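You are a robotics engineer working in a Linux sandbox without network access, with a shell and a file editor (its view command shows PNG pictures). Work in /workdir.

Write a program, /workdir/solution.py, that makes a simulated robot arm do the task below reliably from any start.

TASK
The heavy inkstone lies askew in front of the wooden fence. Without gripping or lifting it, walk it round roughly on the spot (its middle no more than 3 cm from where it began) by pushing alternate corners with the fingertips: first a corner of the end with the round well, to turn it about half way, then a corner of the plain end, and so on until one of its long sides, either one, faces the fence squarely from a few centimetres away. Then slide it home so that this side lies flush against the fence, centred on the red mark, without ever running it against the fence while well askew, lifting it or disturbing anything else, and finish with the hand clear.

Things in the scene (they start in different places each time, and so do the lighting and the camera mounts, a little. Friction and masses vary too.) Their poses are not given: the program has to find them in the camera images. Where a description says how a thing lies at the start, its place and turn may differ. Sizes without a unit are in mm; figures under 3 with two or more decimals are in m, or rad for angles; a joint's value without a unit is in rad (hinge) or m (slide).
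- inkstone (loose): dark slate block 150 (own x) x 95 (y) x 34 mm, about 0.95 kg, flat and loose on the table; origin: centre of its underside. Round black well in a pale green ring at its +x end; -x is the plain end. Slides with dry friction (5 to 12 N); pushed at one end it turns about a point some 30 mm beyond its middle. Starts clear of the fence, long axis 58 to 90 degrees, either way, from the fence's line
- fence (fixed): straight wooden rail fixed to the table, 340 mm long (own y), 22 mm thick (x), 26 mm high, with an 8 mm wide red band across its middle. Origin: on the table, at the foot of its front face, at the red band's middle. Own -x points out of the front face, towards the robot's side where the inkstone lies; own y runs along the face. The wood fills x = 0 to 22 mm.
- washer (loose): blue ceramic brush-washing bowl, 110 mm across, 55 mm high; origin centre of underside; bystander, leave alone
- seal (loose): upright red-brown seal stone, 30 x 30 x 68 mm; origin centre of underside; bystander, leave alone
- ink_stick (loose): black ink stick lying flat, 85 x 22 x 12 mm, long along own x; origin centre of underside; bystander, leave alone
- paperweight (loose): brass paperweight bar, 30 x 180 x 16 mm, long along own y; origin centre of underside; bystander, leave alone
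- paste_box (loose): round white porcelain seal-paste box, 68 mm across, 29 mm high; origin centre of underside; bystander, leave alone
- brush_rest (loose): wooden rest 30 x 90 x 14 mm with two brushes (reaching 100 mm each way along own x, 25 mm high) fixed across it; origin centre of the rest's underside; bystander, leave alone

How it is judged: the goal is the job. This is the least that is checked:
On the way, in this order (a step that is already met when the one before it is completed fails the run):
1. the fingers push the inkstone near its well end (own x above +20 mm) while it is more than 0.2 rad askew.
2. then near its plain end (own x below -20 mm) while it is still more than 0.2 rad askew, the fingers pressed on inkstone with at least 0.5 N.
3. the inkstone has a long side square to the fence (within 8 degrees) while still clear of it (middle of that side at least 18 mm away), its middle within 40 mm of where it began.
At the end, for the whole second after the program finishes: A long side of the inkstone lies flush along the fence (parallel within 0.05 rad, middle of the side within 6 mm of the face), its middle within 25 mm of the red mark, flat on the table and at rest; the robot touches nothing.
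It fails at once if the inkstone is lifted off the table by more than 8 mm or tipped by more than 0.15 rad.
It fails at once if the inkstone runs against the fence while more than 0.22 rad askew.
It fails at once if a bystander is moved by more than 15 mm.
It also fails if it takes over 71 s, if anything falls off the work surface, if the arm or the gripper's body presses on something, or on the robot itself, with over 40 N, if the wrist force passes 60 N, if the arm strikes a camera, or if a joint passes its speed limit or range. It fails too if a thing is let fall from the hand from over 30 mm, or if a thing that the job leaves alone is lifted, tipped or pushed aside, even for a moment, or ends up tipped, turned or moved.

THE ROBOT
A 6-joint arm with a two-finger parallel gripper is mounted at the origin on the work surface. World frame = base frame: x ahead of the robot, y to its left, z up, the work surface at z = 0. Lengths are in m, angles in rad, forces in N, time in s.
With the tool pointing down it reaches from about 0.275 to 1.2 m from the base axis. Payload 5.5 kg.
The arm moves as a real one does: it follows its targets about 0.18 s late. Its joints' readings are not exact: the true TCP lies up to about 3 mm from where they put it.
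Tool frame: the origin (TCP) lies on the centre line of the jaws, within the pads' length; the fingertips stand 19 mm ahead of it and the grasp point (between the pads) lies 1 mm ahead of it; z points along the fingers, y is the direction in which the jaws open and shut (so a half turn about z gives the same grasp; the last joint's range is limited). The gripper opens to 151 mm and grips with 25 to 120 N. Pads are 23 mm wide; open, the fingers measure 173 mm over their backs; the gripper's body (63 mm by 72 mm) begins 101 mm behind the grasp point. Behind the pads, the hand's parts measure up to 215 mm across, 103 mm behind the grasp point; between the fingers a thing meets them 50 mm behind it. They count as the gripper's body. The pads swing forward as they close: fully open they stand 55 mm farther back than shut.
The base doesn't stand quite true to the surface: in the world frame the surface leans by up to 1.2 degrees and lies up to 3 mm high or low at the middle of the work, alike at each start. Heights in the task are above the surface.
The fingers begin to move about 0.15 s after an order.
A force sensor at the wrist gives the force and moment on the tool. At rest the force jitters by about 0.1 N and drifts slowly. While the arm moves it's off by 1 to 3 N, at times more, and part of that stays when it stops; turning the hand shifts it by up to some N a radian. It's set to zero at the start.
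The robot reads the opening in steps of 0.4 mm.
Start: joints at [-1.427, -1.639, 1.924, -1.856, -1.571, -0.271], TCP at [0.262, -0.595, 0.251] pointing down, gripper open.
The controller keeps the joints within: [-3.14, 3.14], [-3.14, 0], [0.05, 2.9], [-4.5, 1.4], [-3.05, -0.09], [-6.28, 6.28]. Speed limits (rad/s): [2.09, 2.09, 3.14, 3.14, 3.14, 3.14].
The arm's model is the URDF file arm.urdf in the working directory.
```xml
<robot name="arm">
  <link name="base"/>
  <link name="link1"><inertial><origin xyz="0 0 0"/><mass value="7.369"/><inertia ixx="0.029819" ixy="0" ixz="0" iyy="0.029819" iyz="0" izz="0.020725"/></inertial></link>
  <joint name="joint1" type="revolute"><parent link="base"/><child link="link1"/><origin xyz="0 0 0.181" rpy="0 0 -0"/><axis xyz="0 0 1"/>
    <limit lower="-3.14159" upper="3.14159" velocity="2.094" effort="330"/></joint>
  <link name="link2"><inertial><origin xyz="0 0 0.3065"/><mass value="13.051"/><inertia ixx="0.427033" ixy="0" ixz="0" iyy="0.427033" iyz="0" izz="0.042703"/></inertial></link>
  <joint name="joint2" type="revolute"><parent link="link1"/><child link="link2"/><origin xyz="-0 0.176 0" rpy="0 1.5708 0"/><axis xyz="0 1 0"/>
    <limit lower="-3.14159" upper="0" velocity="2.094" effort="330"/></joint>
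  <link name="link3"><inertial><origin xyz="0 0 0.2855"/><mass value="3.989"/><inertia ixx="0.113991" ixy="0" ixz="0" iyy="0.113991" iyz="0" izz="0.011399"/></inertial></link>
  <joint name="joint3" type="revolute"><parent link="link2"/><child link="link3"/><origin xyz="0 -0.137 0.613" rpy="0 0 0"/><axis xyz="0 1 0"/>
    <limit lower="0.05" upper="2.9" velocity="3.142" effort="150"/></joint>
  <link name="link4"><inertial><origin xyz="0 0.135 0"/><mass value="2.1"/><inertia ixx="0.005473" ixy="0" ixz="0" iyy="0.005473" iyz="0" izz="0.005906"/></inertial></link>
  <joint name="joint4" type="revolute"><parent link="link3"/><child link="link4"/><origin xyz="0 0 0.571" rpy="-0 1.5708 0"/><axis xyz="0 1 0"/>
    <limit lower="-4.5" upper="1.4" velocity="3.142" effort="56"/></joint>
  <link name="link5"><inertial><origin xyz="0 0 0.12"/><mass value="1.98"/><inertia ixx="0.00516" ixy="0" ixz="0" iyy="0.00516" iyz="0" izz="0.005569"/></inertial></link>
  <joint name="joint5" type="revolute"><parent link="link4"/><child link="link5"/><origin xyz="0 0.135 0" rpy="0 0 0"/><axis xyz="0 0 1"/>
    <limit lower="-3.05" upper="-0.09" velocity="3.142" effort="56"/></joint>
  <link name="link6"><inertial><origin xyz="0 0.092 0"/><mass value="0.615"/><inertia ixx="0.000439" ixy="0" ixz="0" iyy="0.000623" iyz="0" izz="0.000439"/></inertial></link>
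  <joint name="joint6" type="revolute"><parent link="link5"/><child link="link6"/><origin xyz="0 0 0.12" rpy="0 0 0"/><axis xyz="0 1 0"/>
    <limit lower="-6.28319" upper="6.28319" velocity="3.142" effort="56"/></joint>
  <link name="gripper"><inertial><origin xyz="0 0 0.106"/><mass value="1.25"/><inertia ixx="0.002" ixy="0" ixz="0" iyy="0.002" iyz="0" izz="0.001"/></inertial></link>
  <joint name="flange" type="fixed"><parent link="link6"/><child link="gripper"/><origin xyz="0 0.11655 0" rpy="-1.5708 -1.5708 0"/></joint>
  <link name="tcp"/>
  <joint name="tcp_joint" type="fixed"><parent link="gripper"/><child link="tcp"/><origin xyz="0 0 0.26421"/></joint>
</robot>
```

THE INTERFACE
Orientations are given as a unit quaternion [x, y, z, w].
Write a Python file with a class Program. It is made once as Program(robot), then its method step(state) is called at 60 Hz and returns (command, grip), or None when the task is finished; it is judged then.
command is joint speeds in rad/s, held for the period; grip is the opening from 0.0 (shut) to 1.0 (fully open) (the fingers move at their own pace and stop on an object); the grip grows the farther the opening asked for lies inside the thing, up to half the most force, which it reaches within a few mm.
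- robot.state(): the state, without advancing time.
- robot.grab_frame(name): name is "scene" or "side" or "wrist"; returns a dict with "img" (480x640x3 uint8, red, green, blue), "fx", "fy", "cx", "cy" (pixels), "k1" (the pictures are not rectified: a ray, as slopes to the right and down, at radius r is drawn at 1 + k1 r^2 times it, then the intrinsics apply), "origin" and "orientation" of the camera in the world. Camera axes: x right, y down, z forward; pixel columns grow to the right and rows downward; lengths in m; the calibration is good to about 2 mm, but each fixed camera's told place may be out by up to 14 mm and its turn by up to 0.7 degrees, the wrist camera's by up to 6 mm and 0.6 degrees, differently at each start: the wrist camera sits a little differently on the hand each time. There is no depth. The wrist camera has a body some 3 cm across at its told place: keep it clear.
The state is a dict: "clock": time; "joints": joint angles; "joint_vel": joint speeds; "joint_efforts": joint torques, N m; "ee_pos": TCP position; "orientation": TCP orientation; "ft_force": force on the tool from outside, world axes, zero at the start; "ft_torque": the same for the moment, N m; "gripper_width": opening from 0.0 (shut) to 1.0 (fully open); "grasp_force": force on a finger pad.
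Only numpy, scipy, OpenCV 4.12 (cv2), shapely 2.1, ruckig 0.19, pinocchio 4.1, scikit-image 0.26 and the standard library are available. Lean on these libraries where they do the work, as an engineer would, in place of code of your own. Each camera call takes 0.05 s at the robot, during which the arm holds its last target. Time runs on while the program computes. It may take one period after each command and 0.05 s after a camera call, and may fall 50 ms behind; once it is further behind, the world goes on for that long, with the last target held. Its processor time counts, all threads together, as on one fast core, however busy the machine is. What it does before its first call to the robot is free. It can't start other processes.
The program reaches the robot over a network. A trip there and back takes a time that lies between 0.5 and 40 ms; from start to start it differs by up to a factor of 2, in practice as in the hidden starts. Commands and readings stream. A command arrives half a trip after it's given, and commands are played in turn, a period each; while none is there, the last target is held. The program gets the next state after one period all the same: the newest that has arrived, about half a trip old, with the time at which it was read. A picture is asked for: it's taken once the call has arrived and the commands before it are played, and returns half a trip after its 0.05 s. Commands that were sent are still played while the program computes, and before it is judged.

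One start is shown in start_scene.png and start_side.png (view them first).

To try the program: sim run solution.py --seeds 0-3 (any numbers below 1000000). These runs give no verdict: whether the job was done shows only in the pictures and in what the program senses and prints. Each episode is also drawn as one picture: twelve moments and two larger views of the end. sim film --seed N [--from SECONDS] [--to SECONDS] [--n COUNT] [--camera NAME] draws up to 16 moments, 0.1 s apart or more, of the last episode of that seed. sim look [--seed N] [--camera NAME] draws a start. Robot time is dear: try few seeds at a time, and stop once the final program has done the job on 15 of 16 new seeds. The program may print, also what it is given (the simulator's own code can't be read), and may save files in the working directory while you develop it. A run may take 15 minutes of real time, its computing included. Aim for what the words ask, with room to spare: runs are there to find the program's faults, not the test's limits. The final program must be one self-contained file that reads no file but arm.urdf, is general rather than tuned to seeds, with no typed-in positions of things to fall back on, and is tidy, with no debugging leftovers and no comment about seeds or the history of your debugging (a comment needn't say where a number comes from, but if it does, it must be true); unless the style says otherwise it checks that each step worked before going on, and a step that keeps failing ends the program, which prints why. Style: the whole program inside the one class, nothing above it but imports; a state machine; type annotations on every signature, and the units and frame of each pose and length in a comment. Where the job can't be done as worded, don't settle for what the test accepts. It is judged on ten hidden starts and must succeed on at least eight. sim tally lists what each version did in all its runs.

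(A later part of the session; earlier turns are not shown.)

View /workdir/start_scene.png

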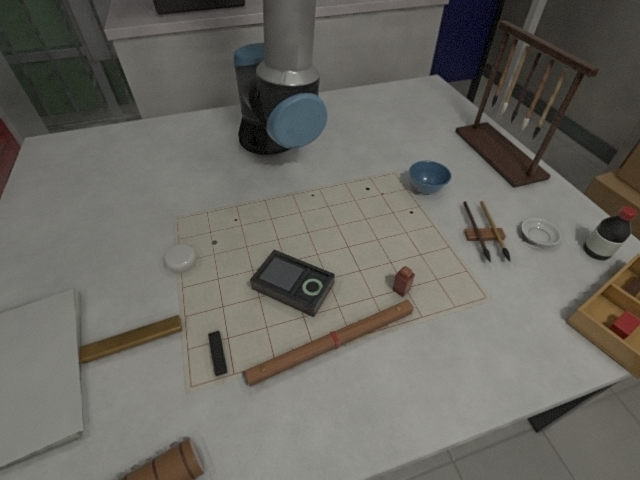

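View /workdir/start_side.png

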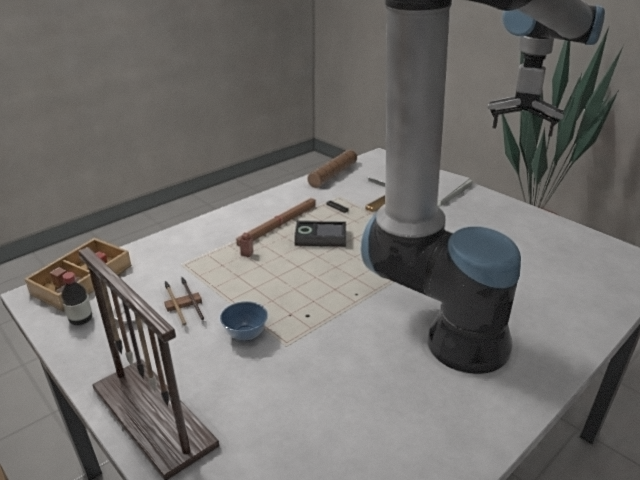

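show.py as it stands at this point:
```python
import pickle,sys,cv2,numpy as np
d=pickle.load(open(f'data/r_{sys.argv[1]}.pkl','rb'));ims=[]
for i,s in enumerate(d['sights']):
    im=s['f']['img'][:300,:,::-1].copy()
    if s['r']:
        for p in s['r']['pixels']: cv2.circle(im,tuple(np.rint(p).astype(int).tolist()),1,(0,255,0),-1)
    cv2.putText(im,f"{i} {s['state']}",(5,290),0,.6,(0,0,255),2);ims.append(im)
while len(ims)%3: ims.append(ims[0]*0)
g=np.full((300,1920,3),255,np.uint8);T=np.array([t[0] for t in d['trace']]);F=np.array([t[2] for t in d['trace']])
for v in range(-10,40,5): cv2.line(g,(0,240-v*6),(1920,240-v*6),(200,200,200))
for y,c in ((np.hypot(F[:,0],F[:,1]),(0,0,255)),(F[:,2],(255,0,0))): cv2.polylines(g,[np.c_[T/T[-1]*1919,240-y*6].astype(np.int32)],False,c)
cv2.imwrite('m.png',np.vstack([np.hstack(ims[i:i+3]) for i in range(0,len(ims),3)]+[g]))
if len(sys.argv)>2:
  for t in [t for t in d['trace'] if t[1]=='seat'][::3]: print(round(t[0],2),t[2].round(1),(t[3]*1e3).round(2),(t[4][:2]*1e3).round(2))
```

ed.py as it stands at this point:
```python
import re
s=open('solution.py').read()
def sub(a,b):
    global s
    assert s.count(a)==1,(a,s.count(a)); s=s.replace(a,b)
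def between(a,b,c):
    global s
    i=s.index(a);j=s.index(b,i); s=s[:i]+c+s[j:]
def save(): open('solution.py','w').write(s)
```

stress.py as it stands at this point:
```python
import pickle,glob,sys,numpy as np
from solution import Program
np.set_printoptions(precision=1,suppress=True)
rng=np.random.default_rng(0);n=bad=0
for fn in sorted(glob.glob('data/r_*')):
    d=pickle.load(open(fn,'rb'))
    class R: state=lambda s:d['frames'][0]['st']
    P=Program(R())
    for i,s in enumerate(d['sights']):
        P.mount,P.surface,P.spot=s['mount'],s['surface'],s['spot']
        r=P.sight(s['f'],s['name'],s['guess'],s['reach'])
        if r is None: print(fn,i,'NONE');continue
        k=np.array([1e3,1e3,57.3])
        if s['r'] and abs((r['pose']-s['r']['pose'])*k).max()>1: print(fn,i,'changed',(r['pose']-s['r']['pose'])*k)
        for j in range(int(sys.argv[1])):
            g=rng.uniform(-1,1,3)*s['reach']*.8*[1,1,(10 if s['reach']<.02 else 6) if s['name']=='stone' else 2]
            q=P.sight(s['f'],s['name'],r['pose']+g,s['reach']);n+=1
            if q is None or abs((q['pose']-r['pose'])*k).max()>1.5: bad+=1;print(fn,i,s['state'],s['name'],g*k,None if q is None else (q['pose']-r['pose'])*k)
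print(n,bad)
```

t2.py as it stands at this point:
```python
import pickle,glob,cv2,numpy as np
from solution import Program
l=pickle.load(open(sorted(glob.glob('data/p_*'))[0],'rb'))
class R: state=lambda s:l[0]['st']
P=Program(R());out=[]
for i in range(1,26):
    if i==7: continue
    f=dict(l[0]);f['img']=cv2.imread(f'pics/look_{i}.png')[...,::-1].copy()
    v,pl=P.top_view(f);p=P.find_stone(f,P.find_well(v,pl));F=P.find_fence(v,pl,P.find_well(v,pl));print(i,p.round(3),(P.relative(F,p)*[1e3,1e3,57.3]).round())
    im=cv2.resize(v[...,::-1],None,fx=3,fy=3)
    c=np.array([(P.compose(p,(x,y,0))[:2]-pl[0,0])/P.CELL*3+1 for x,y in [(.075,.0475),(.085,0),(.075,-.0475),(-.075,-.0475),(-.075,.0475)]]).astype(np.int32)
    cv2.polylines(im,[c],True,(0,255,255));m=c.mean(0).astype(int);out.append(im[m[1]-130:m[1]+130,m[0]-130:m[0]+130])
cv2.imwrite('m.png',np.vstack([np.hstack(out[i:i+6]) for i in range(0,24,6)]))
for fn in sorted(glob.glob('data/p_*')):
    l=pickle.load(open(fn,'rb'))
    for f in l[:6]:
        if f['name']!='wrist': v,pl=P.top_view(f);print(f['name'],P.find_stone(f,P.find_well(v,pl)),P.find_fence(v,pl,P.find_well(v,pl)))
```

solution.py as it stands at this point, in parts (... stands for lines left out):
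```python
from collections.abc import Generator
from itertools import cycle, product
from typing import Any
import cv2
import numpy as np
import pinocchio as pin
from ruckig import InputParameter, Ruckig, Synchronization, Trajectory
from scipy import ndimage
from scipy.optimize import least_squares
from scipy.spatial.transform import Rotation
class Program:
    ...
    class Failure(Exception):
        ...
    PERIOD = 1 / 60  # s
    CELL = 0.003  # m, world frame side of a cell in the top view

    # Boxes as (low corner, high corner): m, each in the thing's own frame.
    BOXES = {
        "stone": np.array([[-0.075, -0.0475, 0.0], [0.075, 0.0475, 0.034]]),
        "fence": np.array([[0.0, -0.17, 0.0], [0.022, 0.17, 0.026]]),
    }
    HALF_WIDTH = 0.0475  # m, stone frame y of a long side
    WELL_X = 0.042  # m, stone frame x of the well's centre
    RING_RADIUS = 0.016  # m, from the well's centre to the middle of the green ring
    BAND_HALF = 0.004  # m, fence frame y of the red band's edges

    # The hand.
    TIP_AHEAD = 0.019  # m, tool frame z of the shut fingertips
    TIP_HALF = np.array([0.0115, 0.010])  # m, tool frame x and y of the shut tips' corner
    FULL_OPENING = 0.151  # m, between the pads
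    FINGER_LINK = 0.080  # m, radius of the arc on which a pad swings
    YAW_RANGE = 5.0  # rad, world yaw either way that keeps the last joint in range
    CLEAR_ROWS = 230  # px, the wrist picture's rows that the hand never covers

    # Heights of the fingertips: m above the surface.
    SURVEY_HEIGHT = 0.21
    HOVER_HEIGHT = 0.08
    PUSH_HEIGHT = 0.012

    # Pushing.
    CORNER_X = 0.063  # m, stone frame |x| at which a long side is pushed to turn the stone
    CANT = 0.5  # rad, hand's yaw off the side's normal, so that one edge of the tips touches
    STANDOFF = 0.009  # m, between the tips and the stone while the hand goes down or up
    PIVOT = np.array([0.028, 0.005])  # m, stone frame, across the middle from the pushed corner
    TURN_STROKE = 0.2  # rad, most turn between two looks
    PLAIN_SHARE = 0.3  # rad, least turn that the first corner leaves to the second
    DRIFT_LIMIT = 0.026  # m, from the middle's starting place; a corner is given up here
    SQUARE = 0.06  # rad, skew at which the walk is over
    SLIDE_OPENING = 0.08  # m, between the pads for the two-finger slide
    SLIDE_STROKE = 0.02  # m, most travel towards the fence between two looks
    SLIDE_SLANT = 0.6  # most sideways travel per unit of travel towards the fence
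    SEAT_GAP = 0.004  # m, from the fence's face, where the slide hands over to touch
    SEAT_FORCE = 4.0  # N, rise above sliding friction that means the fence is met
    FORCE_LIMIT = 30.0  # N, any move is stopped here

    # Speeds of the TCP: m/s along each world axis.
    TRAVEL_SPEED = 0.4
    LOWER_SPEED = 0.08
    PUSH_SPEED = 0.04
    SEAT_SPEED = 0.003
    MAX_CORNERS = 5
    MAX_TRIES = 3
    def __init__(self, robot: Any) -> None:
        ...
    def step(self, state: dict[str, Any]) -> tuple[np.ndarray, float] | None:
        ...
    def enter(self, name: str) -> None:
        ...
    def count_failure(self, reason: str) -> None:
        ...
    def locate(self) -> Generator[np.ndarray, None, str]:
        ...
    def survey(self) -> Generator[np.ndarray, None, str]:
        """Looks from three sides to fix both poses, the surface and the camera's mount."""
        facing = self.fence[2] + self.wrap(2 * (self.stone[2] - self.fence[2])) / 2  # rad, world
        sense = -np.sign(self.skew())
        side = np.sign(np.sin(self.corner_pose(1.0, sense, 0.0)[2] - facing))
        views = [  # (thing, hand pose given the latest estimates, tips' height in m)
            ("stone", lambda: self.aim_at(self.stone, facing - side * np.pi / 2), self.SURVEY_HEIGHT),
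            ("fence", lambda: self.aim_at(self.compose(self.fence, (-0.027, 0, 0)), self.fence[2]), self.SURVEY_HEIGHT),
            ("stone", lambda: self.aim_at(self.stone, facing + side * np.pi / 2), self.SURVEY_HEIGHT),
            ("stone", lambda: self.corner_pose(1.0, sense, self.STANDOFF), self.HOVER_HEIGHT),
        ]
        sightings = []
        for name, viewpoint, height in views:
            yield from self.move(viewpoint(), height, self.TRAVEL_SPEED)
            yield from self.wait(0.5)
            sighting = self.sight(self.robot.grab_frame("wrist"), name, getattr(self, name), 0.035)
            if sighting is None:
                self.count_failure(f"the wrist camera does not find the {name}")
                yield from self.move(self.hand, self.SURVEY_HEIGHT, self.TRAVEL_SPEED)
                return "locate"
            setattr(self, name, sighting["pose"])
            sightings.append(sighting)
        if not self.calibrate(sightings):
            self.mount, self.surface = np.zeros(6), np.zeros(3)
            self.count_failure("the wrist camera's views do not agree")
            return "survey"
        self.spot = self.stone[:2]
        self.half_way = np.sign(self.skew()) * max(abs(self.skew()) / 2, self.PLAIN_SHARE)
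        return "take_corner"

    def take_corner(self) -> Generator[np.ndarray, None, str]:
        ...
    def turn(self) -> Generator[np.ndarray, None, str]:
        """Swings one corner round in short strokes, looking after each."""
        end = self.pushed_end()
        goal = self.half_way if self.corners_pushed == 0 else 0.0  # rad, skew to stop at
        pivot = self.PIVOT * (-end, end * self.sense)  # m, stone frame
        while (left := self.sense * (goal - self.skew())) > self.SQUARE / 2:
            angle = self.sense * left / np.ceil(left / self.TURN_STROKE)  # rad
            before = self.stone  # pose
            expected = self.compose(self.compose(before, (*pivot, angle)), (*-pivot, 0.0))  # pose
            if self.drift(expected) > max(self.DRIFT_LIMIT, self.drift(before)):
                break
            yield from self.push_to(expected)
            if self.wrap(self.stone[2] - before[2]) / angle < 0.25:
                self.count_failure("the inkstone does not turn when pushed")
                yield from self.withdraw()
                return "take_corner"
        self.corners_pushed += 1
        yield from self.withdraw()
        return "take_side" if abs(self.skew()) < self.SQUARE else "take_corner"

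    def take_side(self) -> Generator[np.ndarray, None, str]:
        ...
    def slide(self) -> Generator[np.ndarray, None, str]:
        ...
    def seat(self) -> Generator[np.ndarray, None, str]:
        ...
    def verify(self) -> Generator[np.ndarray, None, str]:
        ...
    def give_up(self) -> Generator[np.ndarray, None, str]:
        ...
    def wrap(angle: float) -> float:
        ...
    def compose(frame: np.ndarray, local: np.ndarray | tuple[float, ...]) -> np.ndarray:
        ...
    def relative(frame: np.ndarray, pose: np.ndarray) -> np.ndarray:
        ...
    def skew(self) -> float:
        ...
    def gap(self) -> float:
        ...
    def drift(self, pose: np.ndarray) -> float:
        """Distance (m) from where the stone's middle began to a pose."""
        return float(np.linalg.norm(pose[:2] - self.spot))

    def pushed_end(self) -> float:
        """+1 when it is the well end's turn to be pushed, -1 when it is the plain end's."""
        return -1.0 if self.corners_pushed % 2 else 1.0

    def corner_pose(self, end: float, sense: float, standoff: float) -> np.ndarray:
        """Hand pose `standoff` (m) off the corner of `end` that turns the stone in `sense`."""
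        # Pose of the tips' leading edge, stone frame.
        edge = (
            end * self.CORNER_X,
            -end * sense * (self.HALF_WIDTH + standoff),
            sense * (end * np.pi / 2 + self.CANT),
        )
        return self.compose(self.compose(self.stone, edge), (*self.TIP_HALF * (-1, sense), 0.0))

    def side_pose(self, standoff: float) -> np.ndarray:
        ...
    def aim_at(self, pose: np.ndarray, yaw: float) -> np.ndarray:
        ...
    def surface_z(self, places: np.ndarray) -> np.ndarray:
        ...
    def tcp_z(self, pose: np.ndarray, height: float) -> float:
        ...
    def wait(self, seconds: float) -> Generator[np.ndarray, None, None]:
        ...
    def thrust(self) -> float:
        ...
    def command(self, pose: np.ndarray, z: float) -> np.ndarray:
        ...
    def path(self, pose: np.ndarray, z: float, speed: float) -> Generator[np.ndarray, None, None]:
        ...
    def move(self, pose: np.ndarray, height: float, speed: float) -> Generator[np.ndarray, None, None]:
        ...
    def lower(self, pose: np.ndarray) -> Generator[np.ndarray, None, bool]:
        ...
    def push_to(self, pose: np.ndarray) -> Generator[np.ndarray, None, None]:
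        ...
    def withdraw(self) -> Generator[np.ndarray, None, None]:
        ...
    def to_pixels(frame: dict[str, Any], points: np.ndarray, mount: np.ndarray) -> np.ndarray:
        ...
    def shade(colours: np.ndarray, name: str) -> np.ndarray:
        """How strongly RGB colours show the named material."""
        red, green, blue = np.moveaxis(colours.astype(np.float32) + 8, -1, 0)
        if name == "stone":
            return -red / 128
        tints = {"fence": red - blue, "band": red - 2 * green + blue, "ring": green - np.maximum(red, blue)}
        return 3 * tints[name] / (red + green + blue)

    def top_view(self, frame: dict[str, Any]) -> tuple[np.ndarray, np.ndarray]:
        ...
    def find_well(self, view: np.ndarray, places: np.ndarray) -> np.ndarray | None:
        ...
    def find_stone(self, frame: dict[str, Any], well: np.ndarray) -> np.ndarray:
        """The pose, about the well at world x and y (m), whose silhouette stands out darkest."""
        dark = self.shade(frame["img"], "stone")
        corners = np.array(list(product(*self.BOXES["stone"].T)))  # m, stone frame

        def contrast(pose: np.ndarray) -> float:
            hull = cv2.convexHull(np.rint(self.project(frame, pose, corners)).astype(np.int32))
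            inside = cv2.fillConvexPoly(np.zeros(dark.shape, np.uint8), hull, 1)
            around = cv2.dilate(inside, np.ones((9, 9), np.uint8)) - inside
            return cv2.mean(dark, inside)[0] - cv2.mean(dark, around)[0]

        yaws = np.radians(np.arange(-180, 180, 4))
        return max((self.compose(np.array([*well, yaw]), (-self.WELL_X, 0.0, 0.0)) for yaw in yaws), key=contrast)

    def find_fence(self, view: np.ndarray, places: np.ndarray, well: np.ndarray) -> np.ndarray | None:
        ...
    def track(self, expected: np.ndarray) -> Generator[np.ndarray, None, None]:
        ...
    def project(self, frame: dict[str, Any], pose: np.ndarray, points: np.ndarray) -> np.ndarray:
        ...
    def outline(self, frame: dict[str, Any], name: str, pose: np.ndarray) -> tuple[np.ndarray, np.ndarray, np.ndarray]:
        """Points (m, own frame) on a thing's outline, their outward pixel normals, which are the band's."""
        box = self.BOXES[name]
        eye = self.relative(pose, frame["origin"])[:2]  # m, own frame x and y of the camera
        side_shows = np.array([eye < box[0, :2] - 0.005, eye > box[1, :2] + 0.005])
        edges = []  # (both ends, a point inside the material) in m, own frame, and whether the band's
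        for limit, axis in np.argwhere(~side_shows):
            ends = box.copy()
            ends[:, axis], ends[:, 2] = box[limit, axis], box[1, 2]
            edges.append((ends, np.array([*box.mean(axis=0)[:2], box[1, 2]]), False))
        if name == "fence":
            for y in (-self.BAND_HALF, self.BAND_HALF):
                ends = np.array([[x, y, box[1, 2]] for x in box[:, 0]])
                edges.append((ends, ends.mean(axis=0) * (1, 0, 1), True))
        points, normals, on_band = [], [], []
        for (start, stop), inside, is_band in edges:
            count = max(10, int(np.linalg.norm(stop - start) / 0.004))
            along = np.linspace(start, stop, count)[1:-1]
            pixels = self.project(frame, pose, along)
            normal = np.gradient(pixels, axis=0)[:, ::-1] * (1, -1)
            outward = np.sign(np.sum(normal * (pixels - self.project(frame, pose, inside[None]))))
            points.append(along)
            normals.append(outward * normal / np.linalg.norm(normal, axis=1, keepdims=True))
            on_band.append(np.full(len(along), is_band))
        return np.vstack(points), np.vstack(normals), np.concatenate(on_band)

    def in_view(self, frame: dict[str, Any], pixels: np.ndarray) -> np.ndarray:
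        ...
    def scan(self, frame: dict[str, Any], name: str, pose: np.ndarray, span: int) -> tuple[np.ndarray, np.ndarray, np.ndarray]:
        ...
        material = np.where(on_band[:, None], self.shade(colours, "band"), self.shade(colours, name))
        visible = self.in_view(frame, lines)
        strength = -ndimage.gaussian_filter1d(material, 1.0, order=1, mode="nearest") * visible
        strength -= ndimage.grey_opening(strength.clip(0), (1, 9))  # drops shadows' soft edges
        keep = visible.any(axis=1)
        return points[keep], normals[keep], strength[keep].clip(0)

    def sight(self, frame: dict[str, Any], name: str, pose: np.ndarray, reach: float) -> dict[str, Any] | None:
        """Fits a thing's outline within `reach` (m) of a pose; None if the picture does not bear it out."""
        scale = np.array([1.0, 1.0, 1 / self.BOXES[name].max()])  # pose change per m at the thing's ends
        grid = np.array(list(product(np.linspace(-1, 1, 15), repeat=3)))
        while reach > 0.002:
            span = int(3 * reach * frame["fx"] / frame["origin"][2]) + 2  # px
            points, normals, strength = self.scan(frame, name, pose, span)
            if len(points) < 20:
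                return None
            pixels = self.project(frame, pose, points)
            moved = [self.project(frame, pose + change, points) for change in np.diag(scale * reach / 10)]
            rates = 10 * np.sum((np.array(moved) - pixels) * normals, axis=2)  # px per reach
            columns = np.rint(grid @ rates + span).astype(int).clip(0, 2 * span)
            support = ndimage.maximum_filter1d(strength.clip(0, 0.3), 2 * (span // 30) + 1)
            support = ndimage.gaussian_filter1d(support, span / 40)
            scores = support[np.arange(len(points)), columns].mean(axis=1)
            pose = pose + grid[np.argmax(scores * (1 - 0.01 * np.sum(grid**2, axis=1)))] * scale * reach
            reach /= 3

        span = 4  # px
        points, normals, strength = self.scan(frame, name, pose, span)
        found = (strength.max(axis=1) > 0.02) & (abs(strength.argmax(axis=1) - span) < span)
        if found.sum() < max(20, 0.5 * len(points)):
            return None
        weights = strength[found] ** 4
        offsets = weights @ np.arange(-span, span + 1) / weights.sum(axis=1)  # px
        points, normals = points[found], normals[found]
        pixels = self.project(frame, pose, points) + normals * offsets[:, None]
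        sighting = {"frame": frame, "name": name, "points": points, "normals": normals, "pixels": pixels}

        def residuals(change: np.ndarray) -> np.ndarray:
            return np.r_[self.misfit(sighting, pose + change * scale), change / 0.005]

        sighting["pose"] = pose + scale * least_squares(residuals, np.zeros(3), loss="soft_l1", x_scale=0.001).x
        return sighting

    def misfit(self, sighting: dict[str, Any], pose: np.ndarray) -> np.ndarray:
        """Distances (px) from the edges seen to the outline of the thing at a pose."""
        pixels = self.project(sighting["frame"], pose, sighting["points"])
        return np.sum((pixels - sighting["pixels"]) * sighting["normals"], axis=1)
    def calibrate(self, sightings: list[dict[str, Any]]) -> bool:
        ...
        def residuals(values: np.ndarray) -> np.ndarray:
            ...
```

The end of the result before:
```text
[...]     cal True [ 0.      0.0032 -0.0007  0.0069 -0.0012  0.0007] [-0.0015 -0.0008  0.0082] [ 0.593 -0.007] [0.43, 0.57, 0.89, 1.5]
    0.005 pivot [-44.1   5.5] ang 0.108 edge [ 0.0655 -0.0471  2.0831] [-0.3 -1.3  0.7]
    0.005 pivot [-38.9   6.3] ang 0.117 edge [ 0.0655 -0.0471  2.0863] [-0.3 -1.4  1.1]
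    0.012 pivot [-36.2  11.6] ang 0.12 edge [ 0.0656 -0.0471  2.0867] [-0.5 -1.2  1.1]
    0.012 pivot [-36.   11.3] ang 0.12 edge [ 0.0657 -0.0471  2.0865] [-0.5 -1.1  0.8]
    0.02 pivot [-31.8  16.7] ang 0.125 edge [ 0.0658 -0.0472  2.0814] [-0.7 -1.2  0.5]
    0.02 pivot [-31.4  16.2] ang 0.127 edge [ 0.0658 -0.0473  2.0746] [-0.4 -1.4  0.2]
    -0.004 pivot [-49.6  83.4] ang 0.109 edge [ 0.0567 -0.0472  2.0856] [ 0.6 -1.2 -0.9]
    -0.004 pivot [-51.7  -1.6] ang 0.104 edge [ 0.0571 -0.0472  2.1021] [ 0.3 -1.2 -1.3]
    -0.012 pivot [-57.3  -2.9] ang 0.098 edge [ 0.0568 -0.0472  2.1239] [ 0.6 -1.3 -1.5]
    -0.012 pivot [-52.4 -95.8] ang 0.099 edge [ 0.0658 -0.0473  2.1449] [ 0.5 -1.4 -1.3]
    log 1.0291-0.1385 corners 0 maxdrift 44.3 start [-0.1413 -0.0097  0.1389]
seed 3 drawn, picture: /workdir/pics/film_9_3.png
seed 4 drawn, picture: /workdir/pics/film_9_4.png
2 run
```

```bash
cd /workdir; python3 show.py 1.0291-0.1385
```

View /workdir/m.png

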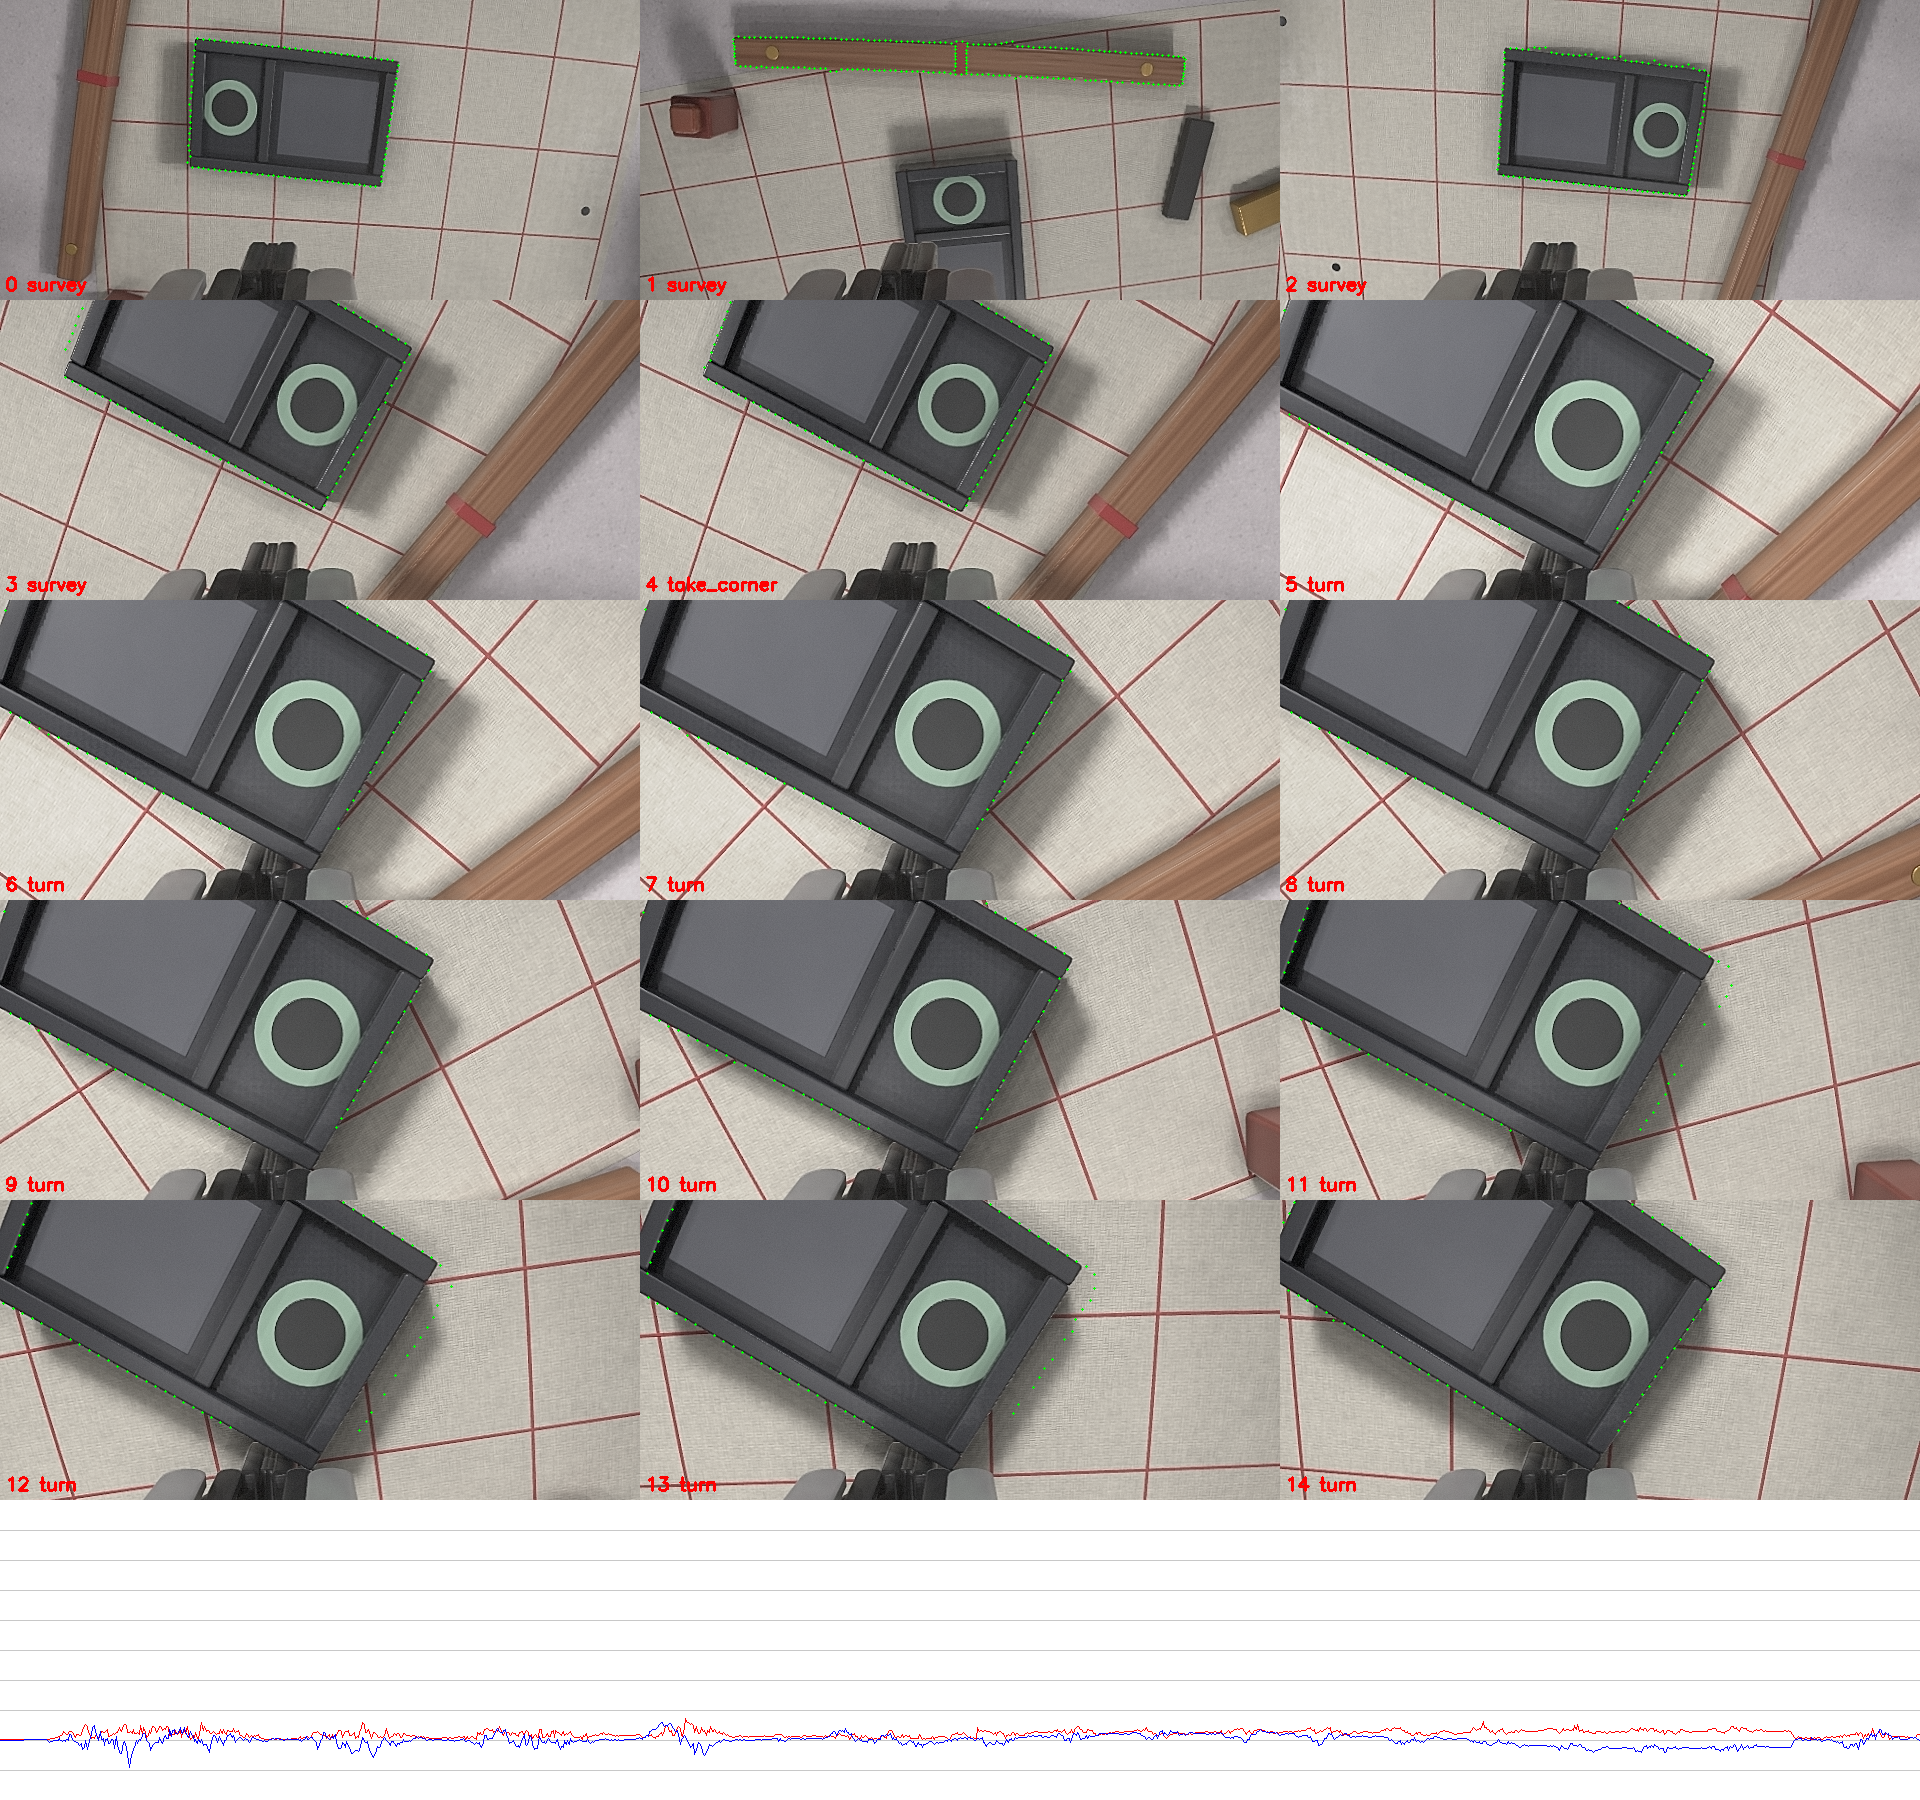

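```bash
cd /workdir; cat > ring.py <<'E'
import pickle,glob,numpy as np,cv2
from solution import Program
from scipy.optimize import least_squares
from scipy.spatial import cKDTree
from skimage.measure import find_contours
for fn in sorted(glob.glob('data/r_*')):
    d=pickle.load(open(fn,'rb'))
    class R: state=lambda s:d['frames'][0]['st']
    P=Program(R());D=[]
    for i,s in enumerate(d['sights']):
        if i<4 or 10<=i<=14: continue
        P.mount,P.surface,P.spot=s['mount'],s['surface'],s['spot']
        g=s['f']['img'][...,1].astype(float);m=P.shade(s['f']['img'],'ring')>.08
        hi=np.percentile(g[m],70);C=np.vstack(find_contours(g*cv2.dilate(m.astype('u1'),np.ones((9,9))),hi*.68))[:,::-1]
        D.append((s,cKDTree(C)))
    a=np.linspace(.9,2*np.pi-.9,60)
    def res(v):
        pts=np.vstack([np.c_[v[0]+r*np.cos(a),v[4]+r*np.sin(a),0*a+v[1]] for r in v[2:4]])/1e3
        return np.concatenate([t.query(P.project(s['f'],s['r']['pose'],pts))[0] for s,t in D])
    f=least_squares(res,[44,26,13,19,0],loss='soft_l1');print(f.x.round(2),f.fun.mean())
E
python3 ring.py
```

```text
Traceback (most recent call last):
  File "/workdir/ring.py", line 20, in <module>
    f=least_squares(res,[44,26,13,19,0],loss='soft_l1');print(f.x.round(2),f.fun.mean())
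  File "/workdir/ring.py", line 19, in res
    return np.concatenate([t.query(P.project(s['f'],s['r']['pose'],pts))[0] for s,t in D])
           ~~~~~~~~~~~~~~^^^^^^^^^^^^^^^^^^^^^^^^^^^^^^^^^^^^^^^^^^^^^^^^^^^^^^^^^^^^^^^^^
ValueError: need at least one array to concatenate
```

```bash
cd /workdir; rm data/r_1.0205*; python3 ring.py
```

```text
[47.24 26.67 14.04 20.84 -0.17] 0.32369739856033286
[4.712e+01 2.986e+01 1.392e+01 2.057e+01 3.000e-02] 0.5962439730007869
[ 4.726e+01  2.857e+01  1.398e+01  2.066e+01 -1.000e-02] 0.2990455408009681
```

```bash
cd /workdir; python3 - <<'E'
from ed import *
sub("    WELL_X = 0.042  # m, stone frame x of the well's centre\n","    WELL = np.array([0.047, 0.0, 0.028])  # m, stone frame, centre of the well\n    WELL_RADIUS = 0.014  # m, from that centre to the black well's edge\n")
sub("RING_RADIUS = 0.016  # m, from the well's centre","RING_RADIUS = 0.017  # m, from that centre")
sub("-self.WELL_X","-self.WELL[0]")
sub("return -red / 128","return (2 * blue - 3 * red) / 128  # dark and bluish")
between("        points, normals, on_band = [], [], []","            pixels = self.project(frame, pose, along)",'''        curves = [
            (np.linspace(*ends, max(10, int(np.linalg.norm(ends[1] - ends[0]) / 0.004)))[1:-1], inside, is_band)
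            for ends, inside, is_band in edges
        ]
        if name == "stone":
            angles = np.linspace(0, 2 * np.pi, 32, endpoint=False)
            circle = np.column_stack([np.cos(angles), np.sin(angles), np.zeros_like(angles)])
            curves.append((self.WELL + self.WELL_RADIUS * circle, self.WELL, False))
        points, normals, on_band = [], [], []
        for along, inside, is_band in curves:
''')
between("    def sight(","        span = 4",'''    def nudge(self, name: str, pose: np.ndarray, change: np.ndarray) -> np.ndarray:
        """A thing's pose after a change: own x (m), own y (m), and the swing of its ends (m)."""
        return self.compose(pose, change / (1.0, 1.0, self.BOXES[name].max()))

    def search(self, frame: dict[str, Any], name: str, pose: np.ndarray, changes: np.ndarray, pitch: float) -> np.ndarray:
        """The nudged pose whose outline lies on the strongest edges; `changes` are `pitch` (m) apart."""
        zoom = frame["fx"] / (frame["origin"][2] - self.BOXES[name][1, 2])  # px per m
        span = int(2.5 * zoom * changes.max()) + 5  # px
        points, normals, strength = self.scan(frame, name, pose, span)
        pixels = self.project(frame, pose, points)
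        moved = [self.project(frame, self.nudge(name, pose, change), points) for change in np.eye(3) * pitch]
        rates = np.sum((np.array(moved) - pixels) * normals, axis=2) / pitch  # px per m
        columns = np.rint(changes @ rates + span).astype(int).clip(0, 2 * span)
        support = ndimage.gaussian_filter1d(strength.clip(0, 0.3), 0.5 * pitch * zoom)
        scores = support[np.arange(len(points)), columns].sum(axis=1)
        nearness = 1 - 0.01 * np.sum(changes**2, axis=1) / changes.max() ** 2
        return self.nudge(name, pose, changes[np.argmax(scores * nearness)])

    def sight(self, frame: dict[str, Any], name: str, pose: np.ndarray, reach: float) -> dict[str, Any] | None:
        """Fits a thing's outline within `reach` (m) of a pose; None if the picture does not bear it out."""
        cube = np.array(list(product(range(-7, 8), repeat=3)))
        cross = np.vstack([np.outer(range(-50, 51), axis) for axis in np.eye(3)[:2]])
        for grid, pitch in ((cube, reach / 7), (cube, reach / 20), (cross, reach / 50), (cube, 0.0003)):
            pose = self.search(frame, name, pose, grid * pitch, pitch)

''')
sub("pose + change * scale)","self.nudge(name, pose, change))")
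sub('''        sighting["pose"] = pose + scale * least_squares(residuals, np.zeros(3), loss="soft_l1", x_scale=0.001).x
''','''        fit = least_squares(residuals, np.zeros(3), loss="soft_l1", x_scale=0.001)
        sighting["pose"] = self.nudge(name, pose, fit.x)
''')
sub("strength.max(axis=1) > 0.02","strength.max(axis=1) > 0.04")
sub("max(20, 0.5 * len(points))","max(40, 0.65 * len(points))")
sub('''        if not self.calibrate(sightings):
''','''        self.calibrate(sightings)
        sightings = [self.sight(s["frame"], s["name"], getattr(self, s["name"]), 0.005) or s for s in sightings]
        if not self.calibrate(sightings):
''')
sub("CORNER_X = 0.063","CORNER_X = 0.065")
sub("[0.028, 0.005]","[0.035, 0.013]")
sub("DRIFT_LIMIT = 0.026","DRIFT_LIMIT = 0.025")
between("        end = self.pushed_end()\n        goal","            if self.wrap(self.stone[2] - before",'''        goal = self.half_way if self.corners_pushed == 0 else 0.0  # rad, skew to stop at
        while (left := self.sense * (goal - self.skew())) > self.SQUARE / 2:
            before = self.stone  # pose
            angles = np.linspace(0.0, self.sense * left / np.ceil(left / self.TURN_STROKE), 20)  # rad
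            leeway = max(self.DRIFT_LIMIT, self.drift(before))  # m, from the spot
            angle = max((a for a in angles if self.drift(self.swung(a)) <= leeway), key=abs, default=0.0)
            if abs(angle) < self.SQUARE / 2:
                break
            yield from self.push_to(self.swung(angle))
''')
sub("    def corner_pose(",'''    def swung(self, angle: float) -> np.ndarray:
        """The stone's expected pose once the present corner has turned it by `angle` (rad)."""
        pivot = self.PIVOT * self.pushed_end() * (-1, self.sense)  # m, stone frame
        return self.compose(self.compose(self.stone, (*pivot, angle)), (*-pivot, 0.0))

    def corner_pose(''')
sub("SLIDE_SLANT = 0.6","SLIDE_SLANT = 0.7")
sub("SLIDE_OPENING = 0.08","SLIDE_OPENING = 0.09")
save()
E
python3 stress.py 12;  python3 t2.py
```

```text
data/r_1.0291-0.1385.pkl 1 survey fence [-16.8  24.8  -0.9] [ 4.4 24.   0. ]
data/r_1.0291-0.1385.pkl 1 survey fence [-22.1   7.2   2.7] [ 5.1 27.7  0. ]
data/r_1.0291-0.1385.pkl 11 changed [-6.3 -6.2  0. ]
data/r_1.0291-0.1385.pkl 12 changed [-5.4 -6.5  0.1]
data/r_1.0291-0.1385.pkl 13 changed [-4.8 -7.2  0.1]
data/r_1.0306-0.1474.pkl 1 survey fence [23.9 -4.6 -0.7] [ -4.7 -25.3  -0. ]
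data/r_1.0306-0.1474.pkl 1 survey fence [-23.3   4.6   1.5] [ 4.6 24.4 -0. ]
data/r_1.0306-0.1474.pkl 10 changed [-4.2  7.   0.3]
data/r_1.0306-0.1474.pkl 11 changed [-5.6  6.2  0.2]
data/r_1.0306-0.1474.pkl 12 changed [-6.4  5.3  0.1]
data/r_1.0306-0.1474.pkl 14 changed [-7.8  3.3 -0.1]
648 4
1 [0.579 0.001 0.628] [-158.  -11.   22.]
2 [ 0.568  0.102 -0.209] [-158.   20.   -2.]
3 [ 0.493 -0.062  0.209] [-167.  -10.   10.]
4 [ 0.591 -0.043  0.   ] [-148.   -7.   10.]
5 [ 0.495 -0.    -0.14 ] [-177.  -10.   -2.]
6 [0.531 0.064 0.349] [-142.    9.   22.]
8 [0.439 0.192 0.838] [-164.   31.   52.]
9 [0.583 0.094 0.559] [-136.  -13.   26.]
10 [0.503 0.065 1.117] [-145.   31.   58.]
11 [ 0.556 -0.058  0.768] [-158.  -32.   52.]
12 [ 0.486  0.144 -0.14 ] [-173.   35.    4.]
13 [ 0.498  0.017 -0.07 ] [-163.  -27.    8.]
14 [ 0.51  0.03 -0.14] [-163.   37.   -2.]
15 [0.492 0.019 0.908] [-146.    2.   42.]
16 [ 0.516 -0.044  0.14 ] [-153.  -29.   18.]
17 [0.453 0.049 0.908] [-152.  -40.   54.]
18 [ 0.534 -0.041  0.628] [-162.  -13.   38.]
19 [0.507 0.109 0.489] [-142.    5.   38.]
20 [0.562 0.172 0.419] [-152.   10.   36.]
21 [ 0.509 -0.051  1.187] [-150.  -35.   64.]
22 [ 0.51  -0.022  0.   ] [-155.   40.    6.]
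23 [ 0.468 -0.103  0.977] [-149.   36.   54.]
24 [0.618 0.119 0.   ] [-147.   19.   14.]
25 [0.525 0.02  0.07 ] [-159.    3.    6.]
scene [ 0.4938207  -0.06195496  0.27925268] [ 0.6600067  -0.04638389  0.03490659]
side [ 0.519 -0.073  0.   ] [ 0.6690067  -0.06138389  0.03490659]
scene [ 0.49302706 -0.06177185  0.20943951] [ 0.6600067  -0.04638389  0.03490659]
side [ 0.51911449 -0.07627855  0.06981317] [ 0.6690067  -0.06138389  0.03490659]
scene [ 0.5614574   0.10754114 -0.13962634] [ 0.71416711  0.06091013 -0.17453293]
side [ 0.60402706  0.10777185 -0.20943951] [ 0.71424038  0.09128703 -0.20943951]
scene [ 0.5614574   0.10754114 -0.13962634] [ 0.71416711  0.06091013 -0.17453293]
side [ 0.60102706  0.10777185 -0.20943951] [ 0.71424038  0.09128703 -0.20943951]
scene [0.56514174 0.01909379 0.55850536] [0.71724038 0.05971297 0.20943951]
side [0.55014174 0.02509379 0.55850536] [0.68416711 0.06908987 0.17453293]
scene [0.56514174 0.01909379 0.55850536] [0.71724038 0.05971297 0.20943951]
side [0.55014174 0.02509379 0.55850536] [0.68416711 0.06908987 0.17453293]
scene [ 0.546 -0.01   0.   ] [ 0.70510705 -0.0294691  -0.13962634]
side [ 0.55511449  0.00227855 -0.06981317] [ 0.51053838 -0.20539919  0.31415927]
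scene [ 0.549 -0.01   0.   ] [ 0.70510705 -0.0294691  -0.13962634]
side [ 0.5554574   0.00554114 -0.13962634] [ 0.69024038  0.00428703 -0.20943951]
```

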